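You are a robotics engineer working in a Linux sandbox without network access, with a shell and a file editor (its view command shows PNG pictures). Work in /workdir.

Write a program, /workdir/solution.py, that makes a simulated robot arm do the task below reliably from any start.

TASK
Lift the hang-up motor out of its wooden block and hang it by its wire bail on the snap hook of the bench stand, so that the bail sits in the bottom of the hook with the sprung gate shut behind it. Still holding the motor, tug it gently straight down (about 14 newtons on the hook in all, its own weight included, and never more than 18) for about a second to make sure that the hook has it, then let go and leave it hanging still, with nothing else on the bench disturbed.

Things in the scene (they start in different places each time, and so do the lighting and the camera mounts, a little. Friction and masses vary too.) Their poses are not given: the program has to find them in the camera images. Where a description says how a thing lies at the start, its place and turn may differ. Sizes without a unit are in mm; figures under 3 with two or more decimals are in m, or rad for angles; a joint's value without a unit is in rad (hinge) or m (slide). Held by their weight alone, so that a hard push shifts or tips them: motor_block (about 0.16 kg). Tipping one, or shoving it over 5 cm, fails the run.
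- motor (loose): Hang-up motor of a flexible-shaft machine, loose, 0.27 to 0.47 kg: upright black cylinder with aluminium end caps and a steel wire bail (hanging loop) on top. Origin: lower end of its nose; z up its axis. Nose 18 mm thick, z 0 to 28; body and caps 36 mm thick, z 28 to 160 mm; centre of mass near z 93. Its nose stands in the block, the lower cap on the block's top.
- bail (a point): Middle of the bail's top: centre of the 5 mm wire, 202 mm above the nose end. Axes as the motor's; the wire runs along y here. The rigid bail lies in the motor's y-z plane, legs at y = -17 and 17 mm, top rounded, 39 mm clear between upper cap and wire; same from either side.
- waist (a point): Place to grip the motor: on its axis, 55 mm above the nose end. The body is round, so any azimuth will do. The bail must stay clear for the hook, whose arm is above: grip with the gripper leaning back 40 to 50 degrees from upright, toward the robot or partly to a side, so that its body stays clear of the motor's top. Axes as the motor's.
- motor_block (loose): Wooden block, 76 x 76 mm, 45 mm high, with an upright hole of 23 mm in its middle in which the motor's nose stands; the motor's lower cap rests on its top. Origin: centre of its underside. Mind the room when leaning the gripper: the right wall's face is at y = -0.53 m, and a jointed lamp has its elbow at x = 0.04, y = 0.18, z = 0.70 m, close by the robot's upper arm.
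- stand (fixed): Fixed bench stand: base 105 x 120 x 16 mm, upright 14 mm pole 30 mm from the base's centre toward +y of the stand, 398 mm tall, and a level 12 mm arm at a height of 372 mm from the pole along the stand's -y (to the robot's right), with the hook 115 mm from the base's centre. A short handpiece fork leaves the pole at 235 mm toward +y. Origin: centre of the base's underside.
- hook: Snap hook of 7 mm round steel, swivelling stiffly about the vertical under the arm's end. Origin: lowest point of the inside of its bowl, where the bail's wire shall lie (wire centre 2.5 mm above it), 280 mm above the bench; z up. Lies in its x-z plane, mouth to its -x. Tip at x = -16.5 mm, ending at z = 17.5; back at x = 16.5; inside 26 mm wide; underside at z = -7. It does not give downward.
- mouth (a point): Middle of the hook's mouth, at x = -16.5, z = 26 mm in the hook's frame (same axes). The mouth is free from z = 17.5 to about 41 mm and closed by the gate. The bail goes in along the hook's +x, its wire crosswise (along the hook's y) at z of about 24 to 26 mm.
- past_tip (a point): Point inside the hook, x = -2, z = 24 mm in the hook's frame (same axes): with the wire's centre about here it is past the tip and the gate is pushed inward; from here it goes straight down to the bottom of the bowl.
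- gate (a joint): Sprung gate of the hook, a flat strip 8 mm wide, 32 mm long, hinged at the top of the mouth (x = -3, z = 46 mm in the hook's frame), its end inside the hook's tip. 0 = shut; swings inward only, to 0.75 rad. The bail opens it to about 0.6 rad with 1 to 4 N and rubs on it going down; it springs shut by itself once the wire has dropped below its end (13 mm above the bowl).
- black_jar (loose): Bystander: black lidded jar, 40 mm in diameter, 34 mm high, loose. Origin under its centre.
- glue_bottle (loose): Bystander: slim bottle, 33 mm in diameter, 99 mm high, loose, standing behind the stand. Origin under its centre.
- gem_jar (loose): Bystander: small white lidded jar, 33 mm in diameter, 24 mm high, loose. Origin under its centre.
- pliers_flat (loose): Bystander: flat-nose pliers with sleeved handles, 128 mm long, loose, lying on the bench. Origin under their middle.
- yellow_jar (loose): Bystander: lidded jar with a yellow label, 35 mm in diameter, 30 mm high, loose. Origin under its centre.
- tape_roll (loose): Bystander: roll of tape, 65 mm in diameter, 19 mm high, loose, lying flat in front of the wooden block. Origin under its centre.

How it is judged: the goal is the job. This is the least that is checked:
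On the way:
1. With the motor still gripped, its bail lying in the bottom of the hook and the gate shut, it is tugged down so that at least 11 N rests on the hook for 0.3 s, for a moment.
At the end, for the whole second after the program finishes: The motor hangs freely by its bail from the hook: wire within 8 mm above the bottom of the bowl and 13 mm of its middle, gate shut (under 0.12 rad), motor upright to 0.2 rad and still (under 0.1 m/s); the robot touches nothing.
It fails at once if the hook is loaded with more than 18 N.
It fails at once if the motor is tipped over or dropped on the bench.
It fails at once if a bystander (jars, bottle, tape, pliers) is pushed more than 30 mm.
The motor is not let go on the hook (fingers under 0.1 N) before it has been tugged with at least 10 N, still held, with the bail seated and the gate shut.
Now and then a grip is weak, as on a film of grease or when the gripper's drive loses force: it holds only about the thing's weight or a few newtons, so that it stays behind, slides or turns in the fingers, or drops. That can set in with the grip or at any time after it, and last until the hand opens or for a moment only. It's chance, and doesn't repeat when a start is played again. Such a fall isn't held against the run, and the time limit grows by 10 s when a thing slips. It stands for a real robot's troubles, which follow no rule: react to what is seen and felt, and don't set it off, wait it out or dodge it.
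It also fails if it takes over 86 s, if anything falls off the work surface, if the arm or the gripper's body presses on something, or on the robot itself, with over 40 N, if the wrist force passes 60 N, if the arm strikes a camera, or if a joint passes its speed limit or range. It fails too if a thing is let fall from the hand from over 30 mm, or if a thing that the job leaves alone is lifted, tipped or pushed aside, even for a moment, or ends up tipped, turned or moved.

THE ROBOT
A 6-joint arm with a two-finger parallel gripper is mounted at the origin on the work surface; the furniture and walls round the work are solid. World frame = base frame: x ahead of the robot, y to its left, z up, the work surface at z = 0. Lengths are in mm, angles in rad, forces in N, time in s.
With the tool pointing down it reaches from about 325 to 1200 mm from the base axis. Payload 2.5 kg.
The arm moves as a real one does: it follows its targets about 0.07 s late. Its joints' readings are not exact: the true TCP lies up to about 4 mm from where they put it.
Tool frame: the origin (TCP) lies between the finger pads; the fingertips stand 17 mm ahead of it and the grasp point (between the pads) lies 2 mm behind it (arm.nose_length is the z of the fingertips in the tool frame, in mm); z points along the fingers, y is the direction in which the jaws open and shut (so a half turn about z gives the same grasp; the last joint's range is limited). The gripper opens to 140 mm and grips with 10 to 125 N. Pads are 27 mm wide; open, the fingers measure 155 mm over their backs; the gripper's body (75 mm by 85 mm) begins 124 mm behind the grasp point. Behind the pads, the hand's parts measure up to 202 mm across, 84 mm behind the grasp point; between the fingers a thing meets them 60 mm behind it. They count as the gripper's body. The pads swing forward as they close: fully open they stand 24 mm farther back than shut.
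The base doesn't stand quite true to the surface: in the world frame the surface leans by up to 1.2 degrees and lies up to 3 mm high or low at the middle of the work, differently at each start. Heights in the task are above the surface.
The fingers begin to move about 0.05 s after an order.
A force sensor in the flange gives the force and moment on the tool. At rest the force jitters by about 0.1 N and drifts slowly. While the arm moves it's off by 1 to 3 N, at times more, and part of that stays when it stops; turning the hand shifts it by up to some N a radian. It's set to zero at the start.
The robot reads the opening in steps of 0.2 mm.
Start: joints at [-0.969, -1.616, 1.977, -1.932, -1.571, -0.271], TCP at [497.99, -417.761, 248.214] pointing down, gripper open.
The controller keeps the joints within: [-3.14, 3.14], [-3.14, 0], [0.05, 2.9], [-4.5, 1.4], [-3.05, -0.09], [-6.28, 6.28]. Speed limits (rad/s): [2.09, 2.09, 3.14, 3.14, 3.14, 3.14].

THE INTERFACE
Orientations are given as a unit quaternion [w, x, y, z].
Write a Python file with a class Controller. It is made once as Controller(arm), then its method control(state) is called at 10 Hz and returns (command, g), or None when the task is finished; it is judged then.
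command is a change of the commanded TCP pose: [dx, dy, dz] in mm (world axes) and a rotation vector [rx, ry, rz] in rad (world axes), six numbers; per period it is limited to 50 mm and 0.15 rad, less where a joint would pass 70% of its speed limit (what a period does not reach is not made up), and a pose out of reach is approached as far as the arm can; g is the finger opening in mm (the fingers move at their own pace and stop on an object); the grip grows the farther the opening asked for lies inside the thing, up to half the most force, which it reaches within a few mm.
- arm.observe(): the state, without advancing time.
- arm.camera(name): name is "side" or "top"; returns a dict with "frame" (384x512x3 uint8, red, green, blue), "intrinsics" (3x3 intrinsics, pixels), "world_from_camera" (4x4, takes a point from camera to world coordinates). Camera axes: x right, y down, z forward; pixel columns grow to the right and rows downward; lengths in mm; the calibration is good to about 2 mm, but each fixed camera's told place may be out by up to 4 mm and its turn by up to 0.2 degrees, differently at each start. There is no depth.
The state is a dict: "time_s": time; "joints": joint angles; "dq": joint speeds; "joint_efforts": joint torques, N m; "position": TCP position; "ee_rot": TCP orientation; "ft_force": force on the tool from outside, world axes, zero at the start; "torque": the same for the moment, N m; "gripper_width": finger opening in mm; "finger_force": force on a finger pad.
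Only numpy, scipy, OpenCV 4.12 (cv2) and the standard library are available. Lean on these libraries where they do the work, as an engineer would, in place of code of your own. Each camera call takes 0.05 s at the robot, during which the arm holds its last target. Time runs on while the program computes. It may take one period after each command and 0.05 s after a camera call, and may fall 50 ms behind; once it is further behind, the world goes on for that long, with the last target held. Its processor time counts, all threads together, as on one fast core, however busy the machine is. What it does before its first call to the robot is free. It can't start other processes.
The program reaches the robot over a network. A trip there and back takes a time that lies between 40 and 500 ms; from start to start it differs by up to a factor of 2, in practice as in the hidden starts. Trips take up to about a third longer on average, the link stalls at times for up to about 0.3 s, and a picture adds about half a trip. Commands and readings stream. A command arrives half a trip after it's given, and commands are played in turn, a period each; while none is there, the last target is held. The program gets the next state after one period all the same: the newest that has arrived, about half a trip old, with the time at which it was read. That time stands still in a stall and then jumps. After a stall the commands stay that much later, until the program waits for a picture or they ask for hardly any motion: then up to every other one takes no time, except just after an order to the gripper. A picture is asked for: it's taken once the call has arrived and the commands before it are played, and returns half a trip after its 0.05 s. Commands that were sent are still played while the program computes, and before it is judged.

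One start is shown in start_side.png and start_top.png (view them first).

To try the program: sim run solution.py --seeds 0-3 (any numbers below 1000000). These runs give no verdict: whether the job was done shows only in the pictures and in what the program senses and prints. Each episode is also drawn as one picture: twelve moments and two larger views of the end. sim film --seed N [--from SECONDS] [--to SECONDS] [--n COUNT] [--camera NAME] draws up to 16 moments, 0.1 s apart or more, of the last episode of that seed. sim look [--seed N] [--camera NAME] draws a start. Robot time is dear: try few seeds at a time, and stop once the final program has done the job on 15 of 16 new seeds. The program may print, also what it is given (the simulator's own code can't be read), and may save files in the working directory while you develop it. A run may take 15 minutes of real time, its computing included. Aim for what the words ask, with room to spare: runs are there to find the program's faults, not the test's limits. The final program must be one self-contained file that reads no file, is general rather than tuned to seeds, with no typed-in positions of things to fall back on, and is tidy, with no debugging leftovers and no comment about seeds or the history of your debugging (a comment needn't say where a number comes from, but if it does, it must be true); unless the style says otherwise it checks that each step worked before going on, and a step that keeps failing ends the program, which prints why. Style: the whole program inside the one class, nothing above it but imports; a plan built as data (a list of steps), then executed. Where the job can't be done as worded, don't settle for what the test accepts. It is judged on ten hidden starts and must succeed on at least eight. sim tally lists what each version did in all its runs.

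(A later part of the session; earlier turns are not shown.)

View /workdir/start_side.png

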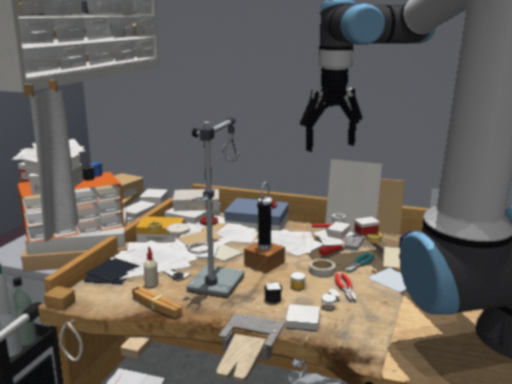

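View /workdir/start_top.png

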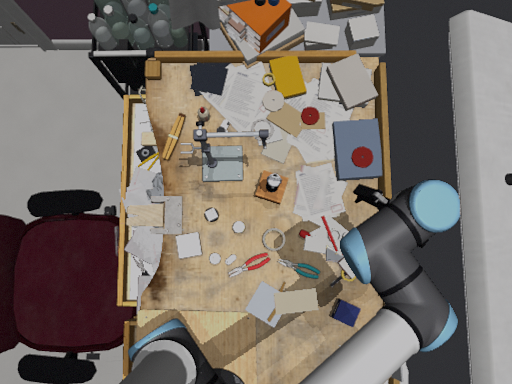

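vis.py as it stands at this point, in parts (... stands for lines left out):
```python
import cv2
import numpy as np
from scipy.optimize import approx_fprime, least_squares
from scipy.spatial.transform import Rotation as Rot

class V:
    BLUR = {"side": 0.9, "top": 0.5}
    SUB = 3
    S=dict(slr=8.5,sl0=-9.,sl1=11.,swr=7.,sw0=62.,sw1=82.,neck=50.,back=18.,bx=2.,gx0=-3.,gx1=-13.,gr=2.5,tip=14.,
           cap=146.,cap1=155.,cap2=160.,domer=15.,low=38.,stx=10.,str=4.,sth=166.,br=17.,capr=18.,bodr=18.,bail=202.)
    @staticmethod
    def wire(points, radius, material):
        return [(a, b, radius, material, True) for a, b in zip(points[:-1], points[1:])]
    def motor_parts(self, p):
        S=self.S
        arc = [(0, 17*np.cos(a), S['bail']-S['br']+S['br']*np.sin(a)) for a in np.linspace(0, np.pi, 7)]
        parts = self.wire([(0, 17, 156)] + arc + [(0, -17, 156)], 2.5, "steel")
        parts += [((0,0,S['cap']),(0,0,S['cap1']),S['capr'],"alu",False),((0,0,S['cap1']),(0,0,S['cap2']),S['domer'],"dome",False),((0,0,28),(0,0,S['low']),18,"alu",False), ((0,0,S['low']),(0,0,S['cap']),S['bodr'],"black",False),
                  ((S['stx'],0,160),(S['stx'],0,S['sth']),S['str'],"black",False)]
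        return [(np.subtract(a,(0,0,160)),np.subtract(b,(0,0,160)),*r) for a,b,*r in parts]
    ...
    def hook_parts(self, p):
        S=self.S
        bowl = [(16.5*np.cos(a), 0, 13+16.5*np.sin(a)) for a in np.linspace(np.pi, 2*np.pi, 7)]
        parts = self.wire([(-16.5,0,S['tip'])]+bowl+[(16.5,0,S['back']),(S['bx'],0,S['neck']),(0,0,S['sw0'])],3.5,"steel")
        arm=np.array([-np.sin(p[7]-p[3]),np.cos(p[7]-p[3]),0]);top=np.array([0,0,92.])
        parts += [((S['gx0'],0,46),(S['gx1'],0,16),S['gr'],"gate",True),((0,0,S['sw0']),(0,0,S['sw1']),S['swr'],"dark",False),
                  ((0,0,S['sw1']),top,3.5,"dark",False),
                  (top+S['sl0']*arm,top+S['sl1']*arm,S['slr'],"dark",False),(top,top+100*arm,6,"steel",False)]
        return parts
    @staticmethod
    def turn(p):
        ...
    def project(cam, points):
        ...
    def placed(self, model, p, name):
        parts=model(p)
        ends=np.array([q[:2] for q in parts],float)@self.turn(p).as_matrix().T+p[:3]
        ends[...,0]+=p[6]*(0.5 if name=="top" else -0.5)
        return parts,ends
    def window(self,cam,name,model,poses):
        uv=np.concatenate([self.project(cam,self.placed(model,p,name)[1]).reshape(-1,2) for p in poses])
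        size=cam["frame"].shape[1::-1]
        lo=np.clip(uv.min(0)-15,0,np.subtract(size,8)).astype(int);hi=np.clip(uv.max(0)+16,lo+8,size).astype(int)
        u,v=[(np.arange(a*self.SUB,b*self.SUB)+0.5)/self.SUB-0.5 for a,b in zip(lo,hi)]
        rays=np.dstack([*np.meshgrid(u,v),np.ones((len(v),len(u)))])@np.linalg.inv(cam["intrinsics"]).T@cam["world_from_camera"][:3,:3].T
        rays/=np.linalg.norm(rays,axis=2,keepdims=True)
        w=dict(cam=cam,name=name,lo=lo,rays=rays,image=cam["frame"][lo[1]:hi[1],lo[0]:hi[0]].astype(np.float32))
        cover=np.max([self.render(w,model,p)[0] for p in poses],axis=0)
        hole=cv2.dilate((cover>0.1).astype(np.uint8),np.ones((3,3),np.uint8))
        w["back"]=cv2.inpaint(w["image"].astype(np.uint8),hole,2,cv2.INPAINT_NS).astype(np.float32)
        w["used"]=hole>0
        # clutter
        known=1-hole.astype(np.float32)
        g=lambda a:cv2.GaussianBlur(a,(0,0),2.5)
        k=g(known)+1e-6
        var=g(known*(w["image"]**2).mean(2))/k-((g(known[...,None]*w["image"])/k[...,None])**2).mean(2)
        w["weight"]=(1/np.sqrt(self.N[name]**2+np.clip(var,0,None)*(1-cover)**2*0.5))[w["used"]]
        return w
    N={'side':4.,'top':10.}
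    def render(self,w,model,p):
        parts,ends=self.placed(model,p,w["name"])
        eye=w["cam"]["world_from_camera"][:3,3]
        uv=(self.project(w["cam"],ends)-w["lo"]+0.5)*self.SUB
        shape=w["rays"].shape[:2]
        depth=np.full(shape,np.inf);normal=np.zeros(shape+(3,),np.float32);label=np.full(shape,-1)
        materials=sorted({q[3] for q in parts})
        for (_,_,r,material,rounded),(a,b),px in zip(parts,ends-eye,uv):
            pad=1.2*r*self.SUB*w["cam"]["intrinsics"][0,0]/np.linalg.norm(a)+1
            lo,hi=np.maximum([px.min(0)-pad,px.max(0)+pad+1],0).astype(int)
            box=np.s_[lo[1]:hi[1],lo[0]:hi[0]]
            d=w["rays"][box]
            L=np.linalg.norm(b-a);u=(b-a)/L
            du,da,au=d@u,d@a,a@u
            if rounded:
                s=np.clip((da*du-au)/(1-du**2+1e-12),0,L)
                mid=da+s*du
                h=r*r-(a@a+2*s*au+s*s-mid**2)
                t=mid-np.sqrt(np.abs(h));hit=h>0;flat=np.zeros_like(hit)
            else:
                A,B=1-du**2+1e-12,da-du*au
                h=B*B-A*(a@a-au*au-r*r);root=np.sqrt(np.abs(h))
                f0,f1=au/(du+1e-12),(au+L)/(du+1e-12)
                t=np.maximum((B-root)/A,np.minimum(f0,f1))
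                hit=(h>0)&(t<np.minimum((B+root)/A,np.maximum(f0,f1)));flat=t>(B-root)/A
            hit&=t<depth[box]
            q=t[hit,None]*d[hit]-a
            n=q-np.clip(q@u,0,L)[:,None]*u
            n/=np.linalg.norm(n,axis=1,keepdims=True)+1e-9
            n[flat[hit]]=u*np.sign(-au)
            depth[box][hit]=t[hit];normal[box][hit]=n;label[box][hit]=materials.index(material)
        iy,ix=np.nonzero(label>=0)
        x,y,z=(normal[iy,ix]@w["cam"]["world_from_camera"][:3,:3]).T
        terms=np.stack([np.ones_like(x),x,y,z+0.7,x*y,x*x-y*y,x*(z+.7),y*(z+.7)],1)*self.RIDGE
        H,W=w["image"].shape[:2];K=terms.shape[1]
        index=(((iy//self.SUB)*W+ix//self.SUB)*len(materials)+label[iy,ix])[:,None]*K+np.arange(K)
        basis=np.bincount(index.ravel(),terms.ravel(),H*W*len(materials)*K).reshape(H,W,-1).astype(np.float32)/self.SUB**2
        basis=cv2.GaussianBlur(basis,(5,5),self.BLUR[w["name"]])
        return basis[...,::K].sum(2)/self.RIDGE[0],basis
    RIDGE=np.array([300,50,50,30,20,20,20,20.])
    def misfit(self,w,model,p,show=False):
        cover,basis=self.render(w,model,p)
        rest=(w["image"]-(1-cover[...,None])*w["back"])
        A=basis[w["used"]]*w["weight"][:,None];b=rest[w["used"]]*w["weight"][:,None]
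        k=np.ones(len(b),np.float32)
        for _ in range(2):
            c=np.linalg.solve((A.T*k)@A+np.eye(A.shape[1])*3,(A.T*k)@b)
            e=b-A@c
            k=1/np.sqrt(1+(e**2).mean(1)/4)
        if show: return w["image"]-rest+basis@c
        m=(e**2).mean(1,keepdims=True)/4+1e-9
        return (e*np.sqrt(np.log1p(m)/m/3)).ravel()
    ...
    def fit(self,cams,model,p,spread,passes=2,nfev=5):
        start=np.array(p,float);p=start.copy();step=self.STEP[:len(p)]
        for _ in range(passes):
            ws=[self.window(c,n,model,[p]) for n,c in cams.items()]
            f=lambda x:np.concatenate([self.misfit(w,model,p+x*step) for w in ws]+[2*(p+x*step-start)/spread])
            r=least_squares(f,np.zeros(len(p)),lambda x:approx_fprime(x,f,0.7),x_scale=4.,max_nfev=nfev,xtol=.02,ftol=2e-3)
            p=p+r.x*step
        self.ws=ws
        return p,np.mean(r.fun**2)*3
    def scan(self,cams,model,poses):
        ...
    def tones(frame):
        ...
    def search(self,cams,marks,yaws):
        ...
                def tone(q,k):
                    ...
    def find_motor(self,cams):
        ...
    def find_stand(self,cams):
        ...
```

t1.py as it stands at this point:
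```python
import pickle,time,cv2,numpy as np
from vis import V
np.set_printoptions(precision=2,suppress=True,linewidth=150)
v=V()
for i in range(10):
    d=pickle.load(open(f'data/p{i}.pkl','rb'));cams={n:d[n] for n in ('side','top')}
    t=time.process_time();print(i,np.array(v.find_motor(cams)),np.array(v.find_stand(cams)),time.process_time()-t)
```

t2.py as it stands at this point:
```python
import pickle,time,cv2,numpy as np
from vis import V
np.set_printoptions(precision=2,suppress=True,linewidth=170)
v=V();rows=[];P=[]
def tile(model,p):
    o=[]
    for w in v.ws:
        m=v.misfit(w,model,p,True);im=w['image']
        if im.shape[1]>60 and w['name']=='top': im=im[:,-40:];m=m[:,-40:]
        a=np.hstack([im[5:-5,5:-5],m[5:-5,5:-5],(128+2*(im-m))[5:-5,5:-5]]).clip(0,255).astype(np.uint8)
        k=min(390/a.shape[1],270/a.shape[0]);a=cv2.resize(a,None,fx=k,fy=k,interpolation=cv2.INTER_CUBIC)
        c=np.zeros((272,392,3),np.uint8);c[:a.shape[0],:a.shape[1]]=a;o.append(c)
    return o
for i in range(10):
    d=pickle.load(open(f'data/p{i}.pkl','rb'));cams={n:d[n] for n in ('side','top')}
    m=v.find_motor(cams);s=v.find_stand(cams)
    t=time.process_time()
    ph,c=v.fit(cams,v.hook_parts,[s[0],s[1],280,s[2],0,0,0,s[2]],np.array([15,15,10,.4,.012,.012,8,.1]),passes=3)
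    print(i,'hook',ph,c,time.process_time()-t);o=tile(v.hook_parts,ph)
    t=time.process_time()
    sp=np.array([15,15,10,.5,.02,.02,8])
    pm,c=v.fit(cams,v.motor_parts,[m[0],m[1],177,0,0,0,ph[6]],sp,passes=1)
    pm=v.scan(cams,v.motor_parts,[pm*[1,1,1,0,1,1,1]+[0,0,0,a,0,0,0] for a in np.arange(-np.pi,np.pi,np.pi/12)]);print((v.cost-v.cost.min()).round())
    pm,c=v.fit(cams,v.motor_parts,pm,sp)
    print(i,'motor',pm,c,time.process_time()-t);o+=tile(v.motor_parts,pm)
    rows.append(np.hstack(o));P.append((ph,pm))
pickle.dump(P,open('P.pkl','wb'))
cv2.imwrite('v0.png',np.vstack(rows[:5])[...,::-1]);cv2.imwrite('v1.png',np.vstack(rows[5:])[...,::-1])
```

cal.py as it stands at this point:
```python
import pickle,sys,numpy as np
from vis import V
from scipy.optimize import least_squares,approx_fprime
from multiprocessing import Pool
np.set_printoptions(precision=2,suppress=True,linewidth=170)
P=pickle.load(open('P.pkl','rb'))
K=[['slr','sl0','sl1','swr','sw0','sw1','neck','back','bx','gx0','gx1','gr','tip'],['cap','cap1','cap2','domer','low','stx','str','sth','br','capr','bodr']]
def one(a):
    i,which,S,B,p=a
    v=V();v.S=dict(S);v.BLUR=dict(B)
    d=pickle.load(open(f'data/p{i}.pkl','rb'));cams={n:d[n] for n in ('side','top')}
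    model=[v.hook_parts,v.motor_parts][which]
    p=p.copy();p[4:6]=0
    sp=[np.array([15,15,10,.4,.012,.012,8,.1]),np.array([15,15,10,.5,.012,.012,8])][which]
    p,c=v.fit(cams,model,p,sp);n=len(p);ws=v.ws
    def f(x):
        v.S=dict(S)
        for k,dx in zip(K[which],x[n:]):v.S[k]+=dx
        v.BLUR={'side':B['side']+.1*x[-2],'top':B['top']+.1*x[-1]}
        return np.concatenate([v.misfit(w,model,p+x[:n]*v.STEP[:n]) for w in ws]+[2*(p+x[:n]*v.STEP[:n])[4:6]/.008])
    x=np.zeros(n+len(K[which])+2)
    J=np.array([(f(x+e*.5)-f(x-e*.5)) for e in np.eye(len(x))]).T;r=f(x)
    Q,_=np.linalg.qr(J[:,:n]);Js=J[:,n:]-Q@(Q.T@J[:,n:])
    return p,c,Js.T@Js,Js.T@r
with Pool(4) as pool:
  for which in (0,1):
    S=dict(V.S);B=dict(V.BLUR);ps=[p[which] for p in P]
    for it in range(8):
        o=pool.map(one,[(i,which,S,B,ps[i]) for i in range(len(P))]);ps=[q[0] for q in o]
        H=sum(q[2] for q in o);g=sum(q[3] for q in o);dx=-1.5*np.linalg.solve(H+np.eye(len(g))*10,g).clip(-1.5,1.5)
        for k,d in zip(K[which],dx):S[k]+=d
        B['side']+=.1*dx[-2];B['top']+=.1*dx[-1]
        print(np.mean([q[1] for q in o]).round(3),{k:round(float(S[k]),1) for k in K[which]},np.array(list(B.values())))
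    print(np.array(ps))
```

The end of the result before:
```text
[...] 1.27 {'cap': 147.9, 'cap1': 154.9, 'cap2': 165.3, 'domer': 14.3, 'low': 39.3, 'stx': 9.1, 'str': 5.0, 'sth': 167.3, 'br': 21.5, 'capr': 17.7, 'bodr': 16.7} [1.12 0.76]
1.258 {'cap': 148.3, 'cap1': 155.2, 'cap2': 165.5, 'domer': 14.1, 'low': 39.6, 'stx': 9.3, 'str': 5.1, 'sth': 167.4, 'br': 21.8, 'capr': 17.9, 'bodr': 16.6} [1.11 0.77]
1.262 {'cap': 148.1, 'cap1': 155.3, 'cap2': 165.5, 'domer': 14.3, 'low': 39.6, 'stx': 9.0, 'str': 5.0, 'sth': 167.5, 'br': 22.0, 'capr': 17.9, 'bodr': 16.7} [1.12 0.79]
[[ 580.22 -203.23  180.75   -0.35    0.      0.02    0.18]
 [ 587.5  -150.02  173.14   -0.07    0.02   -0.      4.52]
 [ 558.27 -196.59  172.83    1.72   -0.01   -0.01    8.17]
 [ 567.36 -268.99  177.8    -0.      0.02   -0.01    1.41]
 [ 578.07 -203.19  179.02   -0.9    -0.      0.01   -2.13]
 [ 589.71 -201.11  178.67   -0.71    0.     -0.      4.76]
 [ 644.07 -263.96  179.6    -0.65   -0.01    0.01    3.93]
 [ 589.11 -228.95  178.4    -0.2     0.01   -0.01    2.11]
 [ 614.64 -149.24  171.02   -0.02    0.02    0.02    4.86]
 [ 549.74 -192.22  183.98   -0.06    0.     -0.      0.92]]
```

```bash
cd /workdir; python3 - <<'E'
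import re
s=open('vis.py').read()
s=re.sub(r"S=dict\(.*?\)\n","S=dict(slr=8.3,sl0=-11.,sl1=11.,swr=7.8,sw0=64.,sw1=82.,neck=49.,back=22.,bx=3.,gx0=-3.,gx1=-13.,gr=1.3,tip=14.,R=16.8,tx=16.5,wr=3.5,nx=0.,gz=15.,cap=148.,cap1=155.,cap2=165.,domer=14.3,low=39.5,stx=9.,str=5.,sth=167.5,br=20.,capr=18.,bodr=16.7,bail=202.,leg=17.)\n",s,1,flags=re.S)
s=s.replace('{"side": 0.9, "top": 0.5}','{"side": 1.0, "top": 0.6}')
s=s.replace("(16.5*np.cos(a), 0, 13+16.5*np.sin(a))","(S['R']*np.cos(a), 0, 13+16.8*np.sin(a))").replace("(-16.5,0,S['tip'])","(-S['tx'],0,S['tip'])").replace("(16.5,0,S['back'])","(S['R'],0,S['back'])").replace('''(0,0,S['sw0'])],3.5,''','''(S['nx'],0,S['neck']+4),(S['nx'],0,S['sw0'])],S['wr'],''')
s=s.replace('''parts += [((S['gx0'],0,46),(S['gx1'],0,16),S['gr'],"gate",True),''','''parts += [((S['gx0'],y,46),(S['gx1'],y,S['gz']),S['gr'],"gate",True) for y in (-2.7,0,2.7)]+[''')
s=s.replace("(0, 17*np.cos(a)","(0, S['leg']*np.cos(a)").replace("(0, 17, 156)","(0, S['leg'], 156)").replace("(0, -17, 156)","(0, -S['leg'], 156)")
s=s.replace("lambda x:approx_fprime(x,f,0.7),x_scale=4.,max_nfev=nfev,xtol=.02,ftol=2e-3","lambda x:approx_fprime(x,f,0.7*next(sign)),x_scale=4.,max_nfev=nfev,xtol=1e-3,ftol=1e-4").replace("step=self.STEP[:len(p)]\n","step=self.STEP[:len(p)];sign=itertools.cycle((1,-1))\n").replace("import cv2","import cv2,itertools")
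open('vis.py','w').write(s)
E
cat > t3.py <<'E'
import pickle,time,cv2,numpy as np,sys
from vis import V
np.set_printoptions(precision=2,suppress=True,linewidth=170)
v=V();rows=[];P=pickle.load(open('P.pkl','rb'))
def tile(model,p):
    o=[]
    for w in v.ws:
        m=v.misfit(w,model,p,True);im=w['image']
        c=(v.project(w['cam'],p[:3]+[0,0,45 if len(p)==8 else 10])-w['lo']).astype(int)
        h=26 if w['name']=='side' else 13
        g=lambda a:cv2.getRectSubPix(a.clip(0,255).astype(np.uint8),(h,2*h),tuple(map(float,c))) if h>20 else cv2.getRectSubPix(a.clip(0,255).astype(np.uint8),(22,26),tuple(map(float,c)))
        a=np.hstack([g(im),g(m),g(128+2*(im-m))]);k=330/a.shape[0]
        o.append(cv2.resize(a,None,fx=k,fy=k,interpolation=cv2.INTER_CUBIC))
    return np.hstack(o)
which=int(sys.argv[1])
for i in (1,2,5,8):
    d=pickle.load(open(f'data/p{i}.pkl','rb'));cams={n:d[n] for n in ('side','top')}
    p=P[i][which].copy();p[4:6]=0
    if which==0:
        for y in (-.3,.4,0):
            p[3]=y;q,c=v.fit(cams,v.hook_parts,p,np.array([15,15,10,1,.012,.012,8,.1]),passes=4);print(i,q,c)
        rows.append(tile(v.hook_parts,q))
    else:
        if i==2:p[3]=-1.
        q,c=v.fit(cams,v.motor_parts,p,np.array([15,15,10,1,.012,.012,8]),passes=4);print(i,q,c)
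        rows.append(tile(v.motor_parts,q))
cv2.imwrite(f'v{which}.png',np.vstack(rows)[...,::-1])
E
export OMP_NUM_THREADS=1 OPENBLAS_NUM_THREADS=1; python3 t3.py 0; python3 t3.py 1
```

View /workdir/v0.png

View /workdir/v1.png

```text
1 [ 665.27 -115.93  275.72   -0.15    0.      0.01    4.2    -0.08] 0.7680557185412545
1 [ 666.08 -115.71  275.6     0.34    0.01    0.01    3.99   -0.08] 0.6897309717002109
1 [ 666.37 -116.54  275.57    0.07    0.      0.      4.05   -0.08] 0.7031332038796047
2 [ 688.01 -103.75  274.47   -0.26    0.02   -0.01    0.12   -0.01] 1.1982512488141037
2 [ 688.02 -103.5   274.54    0.2     0.02   -0.01   -0.1    -0.02] 1.0293524705782822
2 [ 688.06 -103.81  274.85    0.04    0.01   -0.01    0.38   -0.01] 1.0852779743594294
5 [ 682.85 -119.07  279.17   -0.19    0.01   -0.02    0.09    0.01] 0.9085717083613352
5 [ 682.92 -118.83  279.3     0.25    0.01   -0.02    0.18    0.01] 0.8875135105541453
5 [ 682.7  -119.07  279.28    0.01    0.01   -0.01    0.36    0.02] 0.8723327820029967
8 [652.94 -92.78 270.82  -0.14  -0.     0.01   5.21  -0.04] 0.8727335861781575
8 [654.02 -93.32 270.6    0.36   0.01   0.01   4.51  -0.03] 0.9339310591434613
8 [653.22 -92.49 271.02  -0.02  -0.     0.01   5.14  -0.04] 0.9388541189906334
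1 [ 584.58 -146.71  175.06   -0.21    0.01   -0.02    3.06] 1.3274307211699627
2 [ 555.95 -199.49  171.78   -0.98   -0.     -0.01    2.55] 1.453803946340249
5 [ 588.64 -205.63  176.97   -0.74   -0.     -0.01    0.59] 1.3177857194942195
8 [ 613.4  -151.8   169.89   -0.1     0.02    0.02    2.  ] 1.3807478255532768
<stdin>:3: DeprecationWarning: 'count' is passed as positional argument
```

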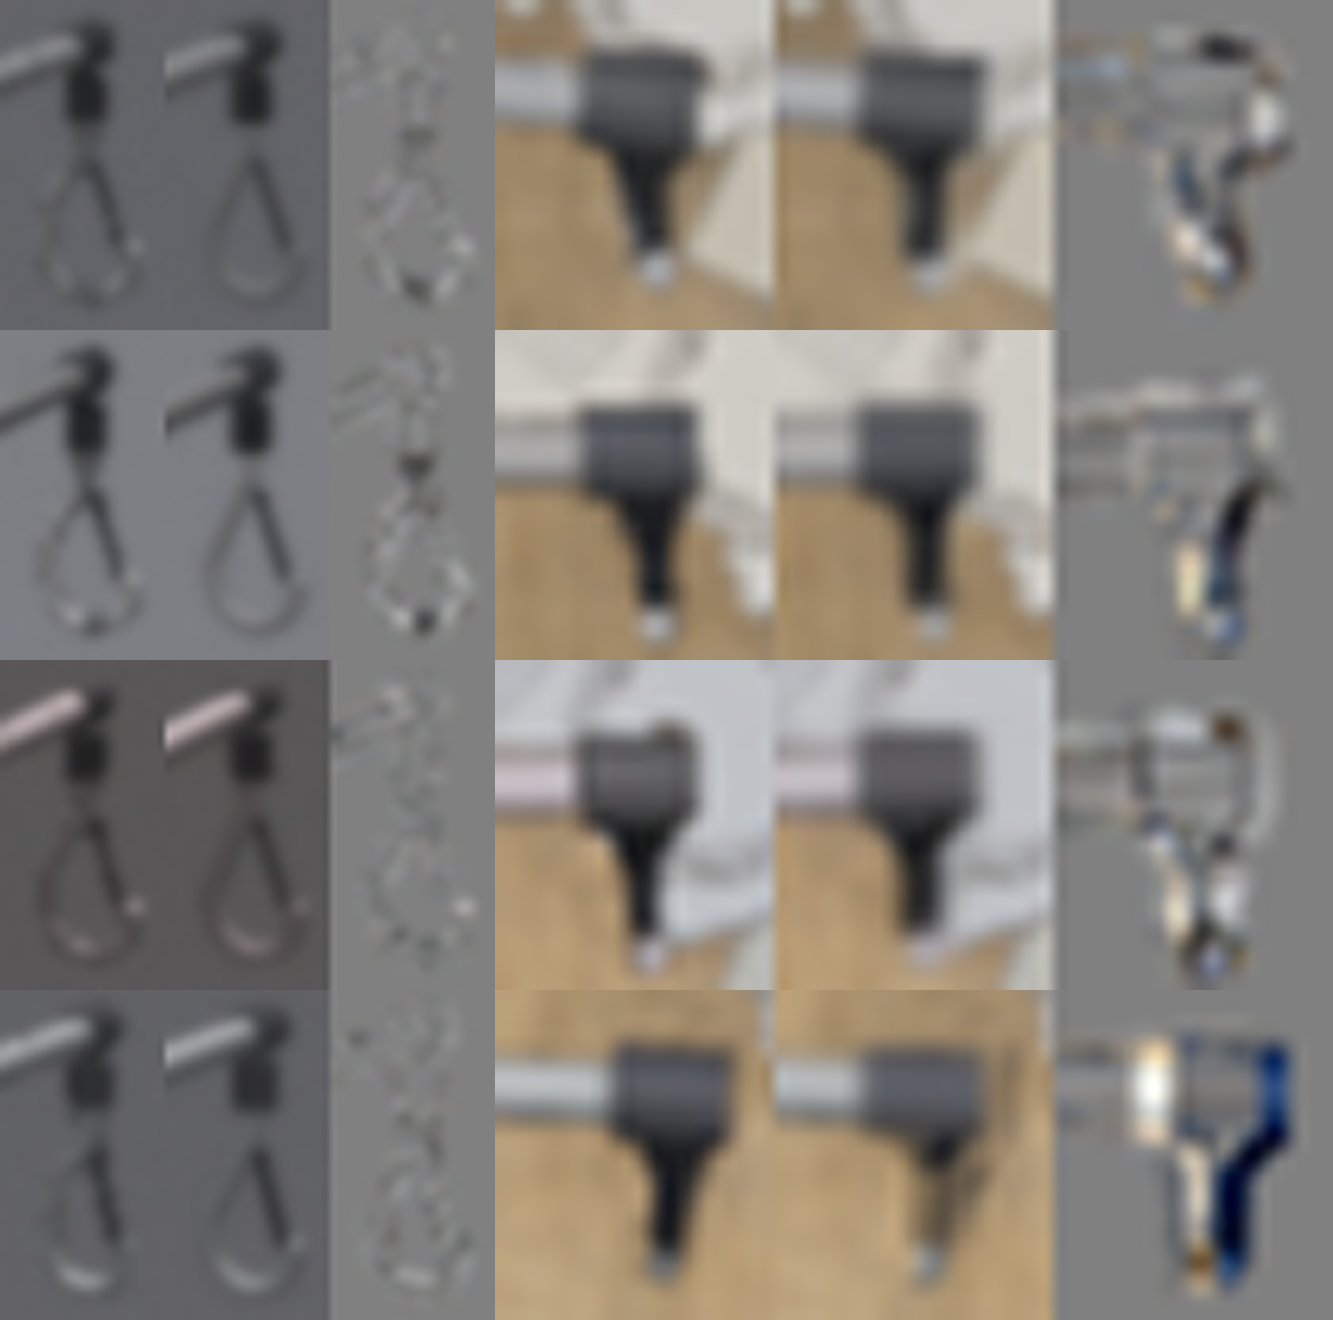

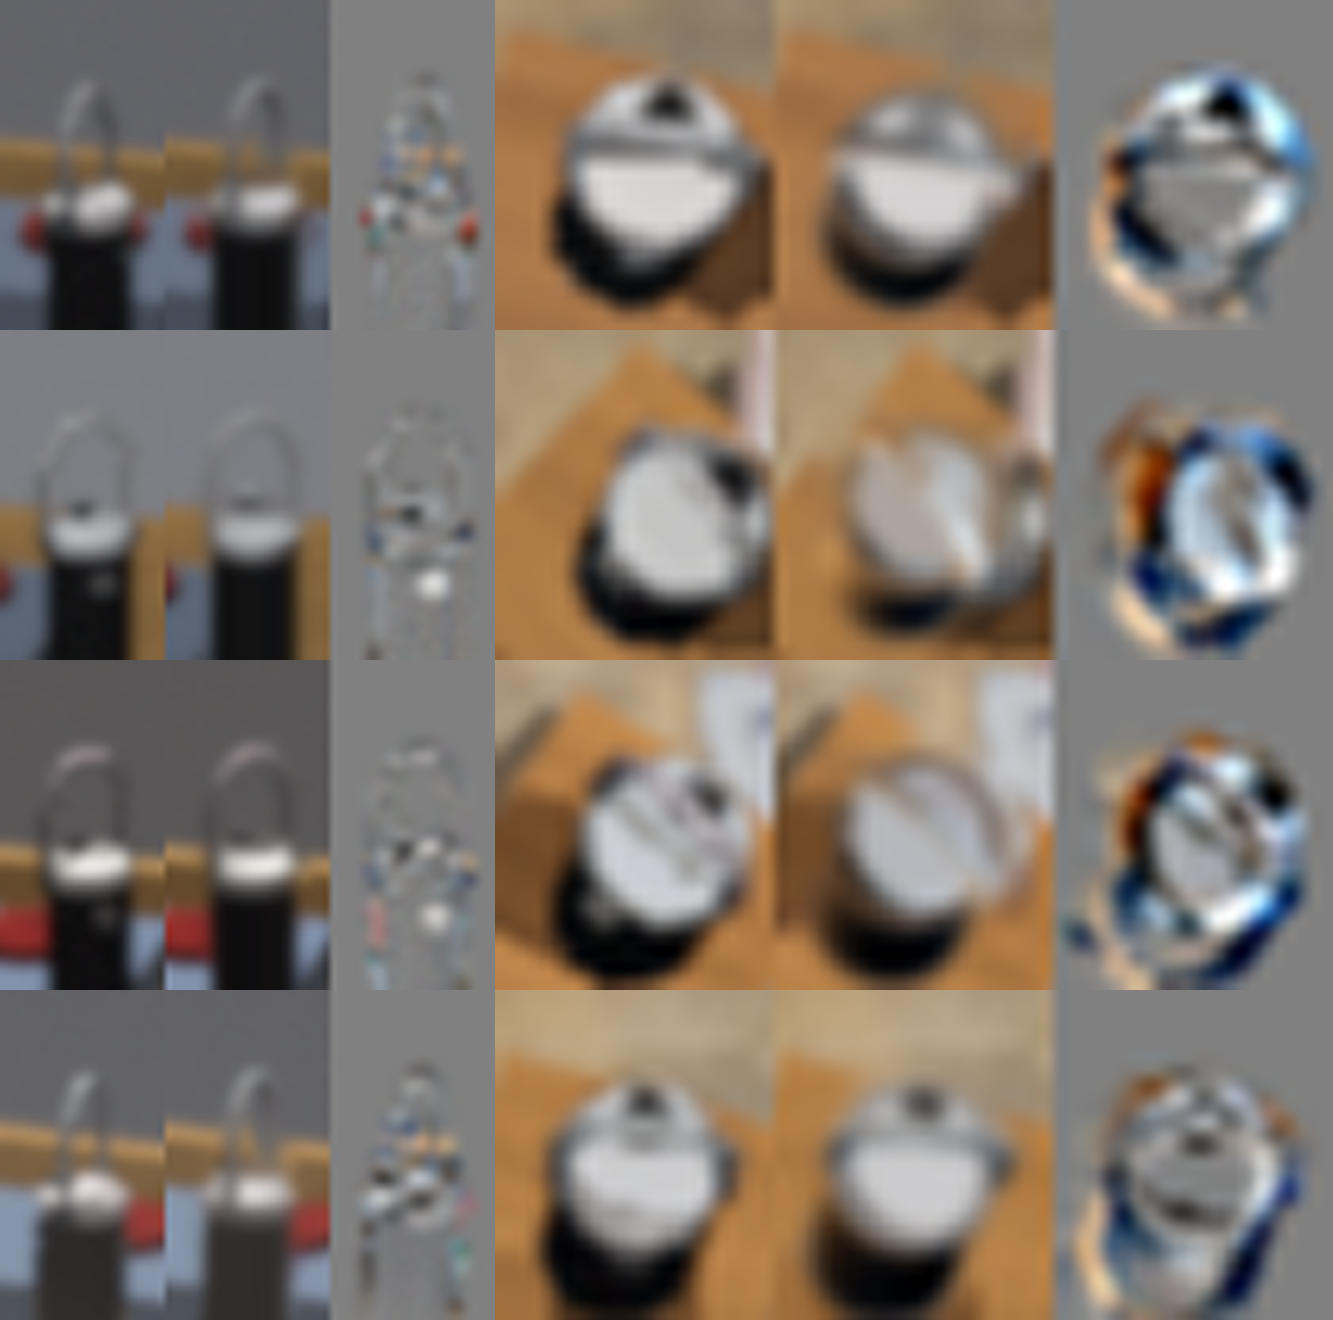

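```bash
cd /workdir; python3 - <<'E'
s=open('vis.py').read()
a=s.index("    def window(");b=s.index("    def render(")
s=s[:a]+'''    OPP=np.array([[1/3,1/3,1/3],[.4,0,-.4],[-.25,.5,-.25]],np.float32)
    def window(self,cam,name,model,poses,margin=1):
        uv=np.concatenate([self.project(cam,self.placed(model,p,name)[1]).reshape(-1,2) for p in poses])
        size=cam["frame"].shape[1::-1]
        lo=np.clip(uv.min(0)-15,0,np.subtract(size,8)).astype(int);hi=np.clip(uv.max(0)+16,lo+8,size).astype(int)
        u,v=[(np.arange(a*self.SUB,b*self.SUB)+0.5)/self.SUB-0.5 for a,b in zip(lo,hi)]
        pix=np.dstack(np.meshgrid(u,v))
        rays=np.dstack([pix,np.ones(pix.shape[:2])])@np.linalg.inv(cam["intrinsics"]).T@cam["world_from_camera"][:3,:3].T
        rays/=np.linalg.norm(rays,axis=2,keepdims=True)
        crop=cam["frame"][lo[1]:hi[1],lo[0]:hi[0]]
        w=dict(cam=cam,name=name,lo=lo,rays=rays,image=crop@self.OPP.T)
        w["renders"]=[self.render(w,model,p) for p in poses]
        cover=np.max([self.cover(b) for b in w["renders"]],axis=0)
        hole=cv2.dilate((cover>0.1).astype(np.uint8),cv2.getStructuringElement(cv2.MORPH_ELLIPSE,(2*margin+1,)*2))
        w["back"]=cv2.inpaint(np.ascontiguousarray(crop),hole,2,cv2.INPAINT_NS)@self.OPP.T
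        w["used"]=hole>0
        known=1-hole.astype(np.float32)[...,None]
        g=lambda a:cv2.GaussianBlur(a,(0,0),2.5)
        k=g(known)[...,None]+1e-6
        var=g(known*w["image"]**2)/k-(g(known*w["image"])/k)**2
        w["weight"]=(1/np.sqrt(self.N[name]**2+np.clip(var,0,None)*(1-cover[...,None])**2*0.5))[w["used"]]
        return w
    N={'side':5.,'top':10.}
    def cover(self,basis):
        return basis[...,::8].sum(-1)/self.RIDGE[0]
'''+s[b:]
s=s.replace('''        basis=cv2.GaussianBlur(basis,(5,5),self.BLUR[w["name"]])
        return basis[...,::K].sum(2)/self.RIDGE[0],basis''','''        return cv2.GaussianBlur(basis,(5,5),self.BLUR[w["name"]])''')
a=s.index("    def misfit(");b=s.index("    @staticmethod\n    def tones")
s=s[:a]+'''    def misfit(self,w,basis,soft=2.,show=False):
        B=basis[w["used"]]
        e=(w["image"][w["used"]]-(1-self.cover(B))[:,None]*w["back"][w["used"]])*w["weight"]
        A=B*w["weight"][:,:1];b=e[:,0].copy()
        k=np.ones(len(b),np.float32)
        for _ in range(2):
            c=np.linalg.solve((A.T*k)@A+np.eye(A.shape[1])*3,(A.T*k)@b)
            e[:,0]=b-A@c
            k=1/np.sqrt(1+(e[:,0]/soft)**2)
        if show: 
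            m=(1-self.cover(basis))[...,None]*w["back"];m[...,0]+=basis@c
            return m@np.linalg.inv(self.OPP).T
        return (e/(1+(e/soft)**2)**.25).ravel()
    def fit(self,cams,model,p,spread,margins=(3,2,1,1)):
        start=np.array(p,float);p=start.copy();n=len(p)
        lin=[0,1,2,6];ang=[(k,h) for k,h in ((3,.15),(4,.025),(5,.025),(7,.03)) if k<n]
        for margin in margins:
            views=[]
            for name,cam in cams.items():
                w=self.window(cam,name,model,[p],margin)
                E=np.eye(n)
                slopes=np.stack([(self.render(w,model,p+h*E[k])-self.render(w,model,p-h*E[k]))/(2*h) for k,h in ang],-1)
                where=lambda q:self.project(cam,self.placed(model,q,name)[1].mean((0,1)))
                flow=np.array([where(p+E[k])-where(p) for k in lin])
                views.append((w,slopes,flow))
            def f(x):
                out=[2*(p+x-start)/spread]
                for w,slopes,flow in views:
                    B=w["renders"][0]+slopes@x[[k for k,_ in ang]].astype(np.float32)
                    out.append(self.misfit(w,self.shift(B,x[lin]@flow),2.*margin))
                return np.concatenate(out)
            scale=np.array([1,1,1,.08,.01,.01,1.5,.02])[:n]
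            r=least_squares(f,np.zeros(n),lambda x:approx_fprime(x,f,.1*scale),x_scale=scale*4,max_nfev=6,ftol=2e-3)
            p=p+r.x
        self.ws=[v[0] for v in views]
        return p,np.mean(r.fun**2)*3
    @staticmethod
    def shift(B,d):
        t=np.arange(-8,9)
        taps=[np.sinc(t-a)*np.sinc(np.clip((t-a)/3,-1,1)) for a in -d]
        return cv2.sepFilter2D(B,-1,*[(k/k.sum()).astype(np.float32) for k in taps],borderType=cv2.BORDER_CONSTANT)
    def scan(self,cams,model,poses):
        ws=[self.window(c,n,model,poses) for n,c in cams.items()]
        cost=np.sum([[np.sum(self.misfit(w,b)**2) for b in w["renders"]] for w in ws],axis=0)
        self.cost=np.array(cost)
        return poses[np.argmin(cost)]
'''+s[b:]
s=s.replace('''if show: return''','''if show: return''')
open('vis.py','w').write(s)
s=open('t3.py').read()
s=s.replace("m=v.misfit(w,model,p,True);im=w['image']","m=v.misfit(w,v.render(w,model,p),show=True);im=w['image']@np.linalg.inv(v.OPP).T").replace(",passes=4)",")").replace("print(i,q,c)","print(i,q,c,time.process_time())")
open('t3.py','w').write(s)
E
export OMP_NUM_THREADS=1 OPENBLAS_NUM_THREADS=1; python3 t3.py 0; python3 t3.py 1
```

View /workdir/v1.png

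```text
1 [ 667.59 -116.12  275.58    0.26    0.01   -0.01    4.27   -0.08] 0.6096903696595048 2.220778781
1 [ 667.41 -115.9   275.71    0.26    0.01   -0.01    4.34   -0.07] 0.6283791686544603 3.410811171
1 [ 667.67 -116.13  275.67    0.25    0.     -0.01    4.32   -0.07] 0.626937896893906 4.453293226
2 [ 688.81 -104.6   274.6     0.11    0.01   -0.02   -0.52   -0.02] 0.9975746446628961 6.127723332
2 [ 688.77 -104.23  274.55    0.13    0.02   -0.02   -0.55   -0.02] 0.9940944099170608 7.588767504
2 [ 688.67 -104.24  274.59    0.16    0.01   -0.02   -0.74   -0.02] 0.9841376670052349 8.862901024
5 [ 682.82 -119.48  279.12    0.03    0.     -0.02   -0.68    0.  ] 0.9593445191784842 9.954396876
5 [ 682.86 -119.69  279.02    0.02    0.     -0.02   -0.85    0.  ] 0.9871305450157942 11.145710397
5 [ 682.99 -119.2   279.14    0.02    0.     -0.02   -0.75    0.  ] 0.9621873894920417 12.261729089
8 [654.37 -98.07 269.7   -0.12  -0.01   0.01   2.93  -0.04] 0.6363788020840089 13.468336259
8 [654.23 -98.1  269.71  -0.12  -0.01   0.01   2.92  -0.04] 0.6363955606118922 14.835389052
8 [654.36 -98.13 269.67  -0.14  -0.01   0.01   2.93  -0.04] 0.6372215909643153 16.040951846
1 [ 587.16 -150.71  172.88   -0.13    0.02   -0.      3.42] 1.2234558869615497 1.61346799
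2 [ 556.   -207.03  168.72   -0.96   -0.01   -0.01   -1.89] 1.2127480159690487 3.087586359
5 [ 589.83 -212.41  174.47   -0.79    0.02   -0.01   -1.27] 1.1409503032604091 4.5408973
8 [ 614.15 -153.3   168.7    -0.05    0.01    0.02    0.61] 1.4405992585010965 5.655991604
```

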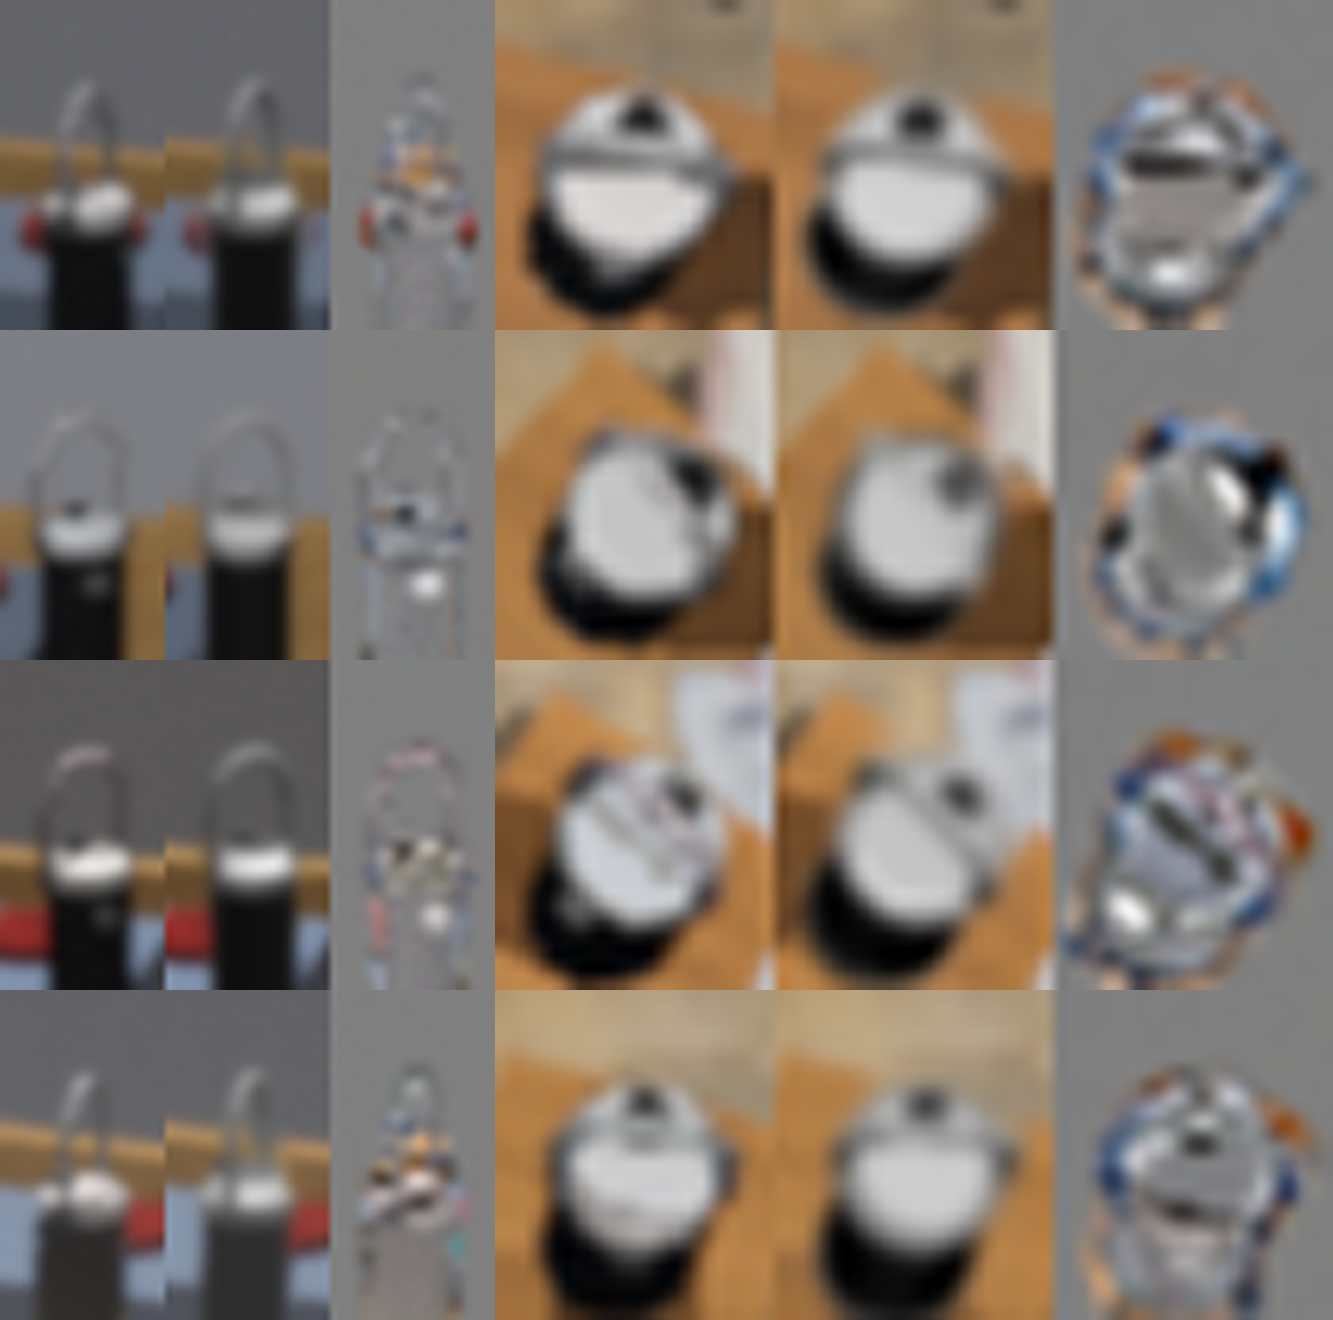

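```bash
cd /workdir; export OMP_NUM_THREADS=1 OPENBLAS_NUM_THREADS=1
python3 - <<'E'
s=open('t2.py').read()
s=s.replace("m=v.misfit(w,model,p,True);im=w['image']","m=v.misfit(w,v.render(w,model,p),show=True);im=w['image']@np.linalg.inv(v.OPP).T").replace(",passes=3)",")").replace(",passes=1)",",(3,2))").replace("pm,sp)","pm,sp,(2,1))")
s=s.replace("np.array([15,15,10,.4,.012,.012,8,.1])","np.array([15,15,10,.4,.01,.01,8,.1])")
open('t2.py','w').write(s)
s=open('cal.py').read()
s=s.replace("v.misfit(w,model,p+x[:n]*v.STEP[:n])","v.misfit(w,v.render(w,model,p+x[:n]*ST[:n]))").replace("v.STEP","ST").replace("def one","ST=np.array([1.5,1.5,1.5,.15,.02,.02,2,.03])\ndef one")
s=s.replace("p,sp);n","p,sp,(1,1));n").replace("p=p.copy();p[4:6]=0","p=p.copy();p[4:6]=0").replace("'gr','tip']","'gr','tip','R','tx','wr','nx','gz']").replace("'bodr']","'bodr','leg']").replace("range(8)","range(6)")
s=s.replace("(f(x+e*.5)-f(x-e*.5))","(f(x+e*.7)-f(x-e*.7))/1.4").replace("-1.5*np","-1.3*np")
open('cal.py','w').write(s)
E
sed -i 's/cap2=165.,domer=14.3/cap2=162.,domer=15.5/; s/cap=148.,cap1=155./cap=146.,cap1=153./' vis.py
python3 t2.py; python3 cal.py
```

```text
0 hook [ 666.08 -109.8   280.41    0.29    0.      0.01    0.98    0.13] 0.509069697020169 1.0154373030000001
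[546. 536. 465. 337. 410. 550. 572. 540. 514. 445. 114.   0. 349. 370. 335. 302. 337. 481. 534. 549. 583. 596. 452. 328.]
0 motor [ 580.01 -203.36  181.95   -0.37    0.01    0.03   -0.01] 1.2213769771310041 1.4187115430000001
1 hook [ 667.42 -115.92  275.76    0.26    0.01   -0.01    4.39   -0.07] 0.6360470749345299 1.176753346
[ 512. 1060.  998.  714.  887. 1057.  994. 1001.  991.  868.  542.    0.   34.  778.  853.  588.  614.  794. 1006. 1145. 1113. 1023.  785.  469.]
1 motor [ 587.12 -151.05  174.09   -0.13    0.03   -0.      3.36] 1.278325092590983 1.1123788069999998
2 hook [ 688.51 -103.91  274.65    0.17    0.02   -0.02   -0.6    -0.02] 1.0229781774636588 0.8769581290000001
[625. 541. 483. 502. 504. 426. 324. 194.   3.   0. 248. 358. 416. 395. 457. 499. 390. 293. 294. 321. 312. 355. 530. 639.]
2 motor [ 556.83 -209.72  168.86   -0.91    0.02   -0.     -1.86] 1.0474965500073719 1.4147451770000004
3 hook [ 613.08 -106.15  282.12    0.16   -0.01   -0.02   -0.59    0.13] 0.6059404738932856 1.1126722040000008
[ 443. 1118. 1080. 1003.  988. 1065.  946.  852.  805.  852.  619.   63.    0.  694.  833.  799.  612.  712.  908.  971.  970. 1051.  938.  535.]
3 motor [ 566.2  -270.1   178.79   -0.09    0.01   -0.03   -0.07] 1.0425137022411848 1.258145269
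4 hook [ 635.97 -168.46  278.12    0.2    -0.     -0.     -4.47    0.11] 0.6840394938270046 1.0509163299999997
[647. 702. 638. 602. 558. 434. 346. 304.   0.  38. 391. 520. 563. 590. 632. 667. 567. 407. 349. 388. 265. 332. 517. 628.]
4 motor [ 577.64 -209.24  178.2    -0.93    0.      0.02   -6.67] 0.9941732570491043 1.2937843410000003
5 hook [ 682.65 -119.06  279.18    0.08    0.     -0.02   -0.71    0.  ] 0.9873106395436863 1.223311096999998
[1039. 1175. 1045.  772.  889.  700.  476.  463.  310.    0.  324.  595.  774.  870.  867.  723.  740.  574.  485.  581.  584.  464.  654.  871.]
5 motor [ 589.85 -212.68  175.63   -0.78    0.02   -0.     -1.19] 1.1669100687832323 1.4310541370000003
6 hook [710.53 -99.49 281.96   0.38   0.02   0.     2.11   0.25] 0.8517005731544444 1.1179393409999996
[541. 551. 519. 457. 449. 429. 299. 291. 156.   0. 192. 320. 381. 424. 465. 447. 350. 303. 284. 346. 342. 285. 371. 510.]
6 motor [ 643.81 -268.18  179.48   -0.78    0.01    0.02    0.61] 0.8289043022209148 1.3464294710000004
7 hook [687.2  -66.   283.94   0.02   0.01  -0.01  -0.47   0.03] 1.025762367326152 1.1267821239999982
[ 894. 1415. 1365. 1055. 1047. 1113. 1041. 1003.  909.  799.  433.    0.  568. 1079. 1057.  763.  655.  956. 1086. 1095. 1037. 1032.  874.  466.]
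7 motor [ 588.96 -232.7   178.09   -0.26    0.03   -0.01    0.29] 1.0428852265638926 1.0461721859999997
8 hook [654.34 -97.95 269.73  -0.1   -0.01   0.01   3.13  -0.04] 0.6300110433069587 1.1287022140000005
[325. 739. 648. 538. 763. 929. 893. 886. 836. 850. 679. 218.   0. 521. 525. 420. 590. 833. 902. 939. 920. 989. 908. 495.]
8 motor [ 614.17 -153.05  169.2    -0.08    0.01    0.02    0.71] 1.4563690553445037 1.4203459060000014
9 hook [ 623.04 -136.72  284.32   -0.01   -0.01   -0.      1.56    0.03] 0.6757560058719388 1.1134684129999997
[ 460.  963.  846.  825.  959. 1022.  860.  775.  731.  719.  641.  180.    0.  621.  647.  664.  692.  782.  812.  886.  914.  916.  867.  567.]
9 motor [ 549.73 -193.21  184.98   -0.07   -0.01    0.     -0.19] 1.252852459100775 1.4538368460000015
0.753 {'slr': 8.5, 'sl0': -10.8, 'sl1': 10.6, 'swr': 7.9, 'sw0': 63.8, 'sw1': 82.3, 'neck': 49.1, 'back': 22.8, 'bx': 2.6, 'gx0': -3.6, 'gx1': -12.1, 'gr': 1.7, 'tip': 14.0, 'R': 16.9, 'tx': 16.4, 'wr': 3.1, 'nx': -0.3, 'gz': 15.8} [1.01 0.52]
0.733 {'slr': 8.5, 'sl0': -10.9, 'sl1': 10.6, 'swr': 7.9, 'sw0': 63.8, 'sw1': 82.5, 'neck': 49.5, 'back': 23.4, 'bx': 2.1, 'gx0': -4.0, 'gx1': -12.3, 'gr': 1.7, 'tip': 13.7, 'R': 16.9, 'tx': 16.4, 'wr': 2.9, 'nx': -0.2, 'gz': 16.3} [1.02 0.53]
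0.723 {'slr': 8.5, 'sl0': -10.9, 'sl1': 10.5, 'swr': 7.9, 'sw0': 63.8, 'sw1': 82.6, 'neck': 49.7, 'back': 24.2, 'bx': 1.7, 'gx0': -3.8, 'gx1': -12.0, 'gr': 1.7, 'tip': 13.4, 'R': 16.8, 'tx': 16.6, 'wr': 2.6, 'nx': -0.7, 'gz': 16.4} [1.02 0.52]
0.73 {'slr': 8.5, 'sl0': -11.0, 'sl1': 10.6, 'swr': 7.9, 'sw0': 63.8, 'sw1': 82.6, 'neck': 49.6, 'back': 24.7, 'bx': 1.5, 'gx0': -4.0, 'gx1': -12.1, 'gr': 1.8, 'tip': 13.5, 'R': 16.9, 'tx': 16.5, 'wr': 2.6, 'nx': -0.5, 'gz': 16.5} [1.02 0.53]
0.726 {'slr': 8.5, 'sl0': -11.0, 'sl1': 10.6, 'swr': 7.8, 'sw0': 63.8, 'sw1': 82.5, 'neck': 49.7, 'back': 24.9, 'bx': 1.2, 'gx0': -4.0, 'gx1': -12.1, 'gr': 1.8, 'tip': 13.7, 'R': 17.0, 'tx': 16.7, 'wr': 2.6, 'nx': -0.6, 'gz': 16.5} [1.03 0.53]
0.726 {'slr': 8.5, 'sl0': -11.0, 'sl1': 10.5, 'swr': 7.9, 'sw0': 63.8, 'sw1': 82.5, 'neck': 49.9, 'back': 25.4, 'bx': 1.1, 'gx0': -3.8, 'gx1': -12.1, 'gr': 1.8, 'tip': 13.4, 'R': 16.9, 'tx': 16.2, 'wr': 2.7, 'nx': -0.4, 'gz': 16.4} [1.02 0.53]
[[ 665.8  -109.73  280.51    0.29   -0.      0.01    0.82    0.13]
 [ 666.87 -115.41  275.65    0.31    0.01   -0.      4.24   -0.07]
 [ 687.52 -103.67  274.53    0.18    0.02   -0.     -0.69   -0.02]
 [ 612.31 -105.98  282.08    0.17   -0.01   -0.01   -0.75    0.12]
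 [ 635.72 -168.08  278.13    0.24    0.      0.     -4.55    0.11]
 [ 682.54 -119.41  279.13    0.06    0.     -0.02   -0.96   -0.  ]
 [ 709.89 -100.59  281.92    0.29    0.01    0.01    1.81    0.25]
 [ 686.86  -66.04  283.97    0.04    0.01   -0.01   -0.47    0.03]
 [ 653.76  -98.42  269.82   -0.13   -0.01    0.02    2.75   -0.05]
 [ 622.75 -136.22  284.35    0.05   -0.01   -0.      1.49    0.03]]
1.129 {'cap': 147.9, 'cap1': 154.6, 'cap2': 162.4, 'domer': 15.8, 'low': 39.7, 'stx': 9.0, 'str': 5.3, 'sth': 166.6, 'br': 20.4, 'capr': 18.1, 'bodr': 16.6, 'leg': 17.5} [1.17 0.54]
1.049 {'cap': 148.1, 'cap1': 155.2, 'cap2': 161.8, 'domer': 16.2, 'low': 40.2, 'stx': 8.8, 'str': 5.7, 'sth': 166.0, 'br': 20.9, 'capr': 18.1, 'bodr': 16.6, 'leg': 17.3} [1.17 0.54]
1.022 {'cap': 148.3, 'cap1': 155.5, 'cap2': 160.8, 'domer': 16.6, 'low': 40.3, 'stx': 9.0, 'str': 5.7, 'sth': 165.1, 'br': 21.6, 'capr': 18.2, 'bodr': 16.4, 'leg': 17.4} [1.15 0.54]
0.999 {'cap': 148.5, 'cap1': 155.4, 'cap2': 160.0, 'domer': 16.8, 'low': 40.6, 'stx': 9.0, 'str': 5.7, 'sth': 163.9, 'br': 21.5, 'capr': 18.2, 'bodr': 16.5, 'leg': 17.3} [1.13 0.55]
0.978 {'cap': 148.4, 'cap1': 154.8, 'cap2': 158.8, 'domer': 17.0, 'low': 40.7, 'stx': 8.9, 'str': 5.7, 'sth': 162.9, 'br': 22.2, 'capr': 18.3, 'bodr': 16.4, 'leg': 17.3} [1.11 0.55]
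0.946 {'cap': 148.5, 'cap1': 154.8, 'cap2': 158.2, 'domer': 17.2, 'low': 40.6, 'stx': 8.8, 'str': 6.0, 'sth': 162.3, 'br': 22.6, 'capr': 18.4, 'bodr': 16.4, 'leg': 17.4} [1.11 0.56]
[[ 580.23 -203.45  180.12   -0.38   -0.      0.02    0.18]
 [ 587.12 -150.83  172.3    -0.15    0.02   -0.01    3.68]
 [ 556.87 -209.86  167.83   -0.91    0.01   -0.     -1.72]
 [ 566.48 -270.26  176.75   -0.09   -0.     -0.03    0.14]
 [ 577.67 -209.14  176.66   -0.91   -0.      0.01   -6.47]
 [ 589.78 -212.5   174.21   -0.76    0.02   -0.01   -1.04]
 [ 644.07 -268.29  177.72   -0.79    0.      0.01    1.32]
 [ 589.04 -232.56  176.68   -0.28    0.02   -0.01    0.52]
 [ 614.47 -153.06  167.9    -0.07    0.      0.02    1.32]
 [ 549.77 -193.41  183.2    -0.07   -0.01   -0.      0.19]]
```

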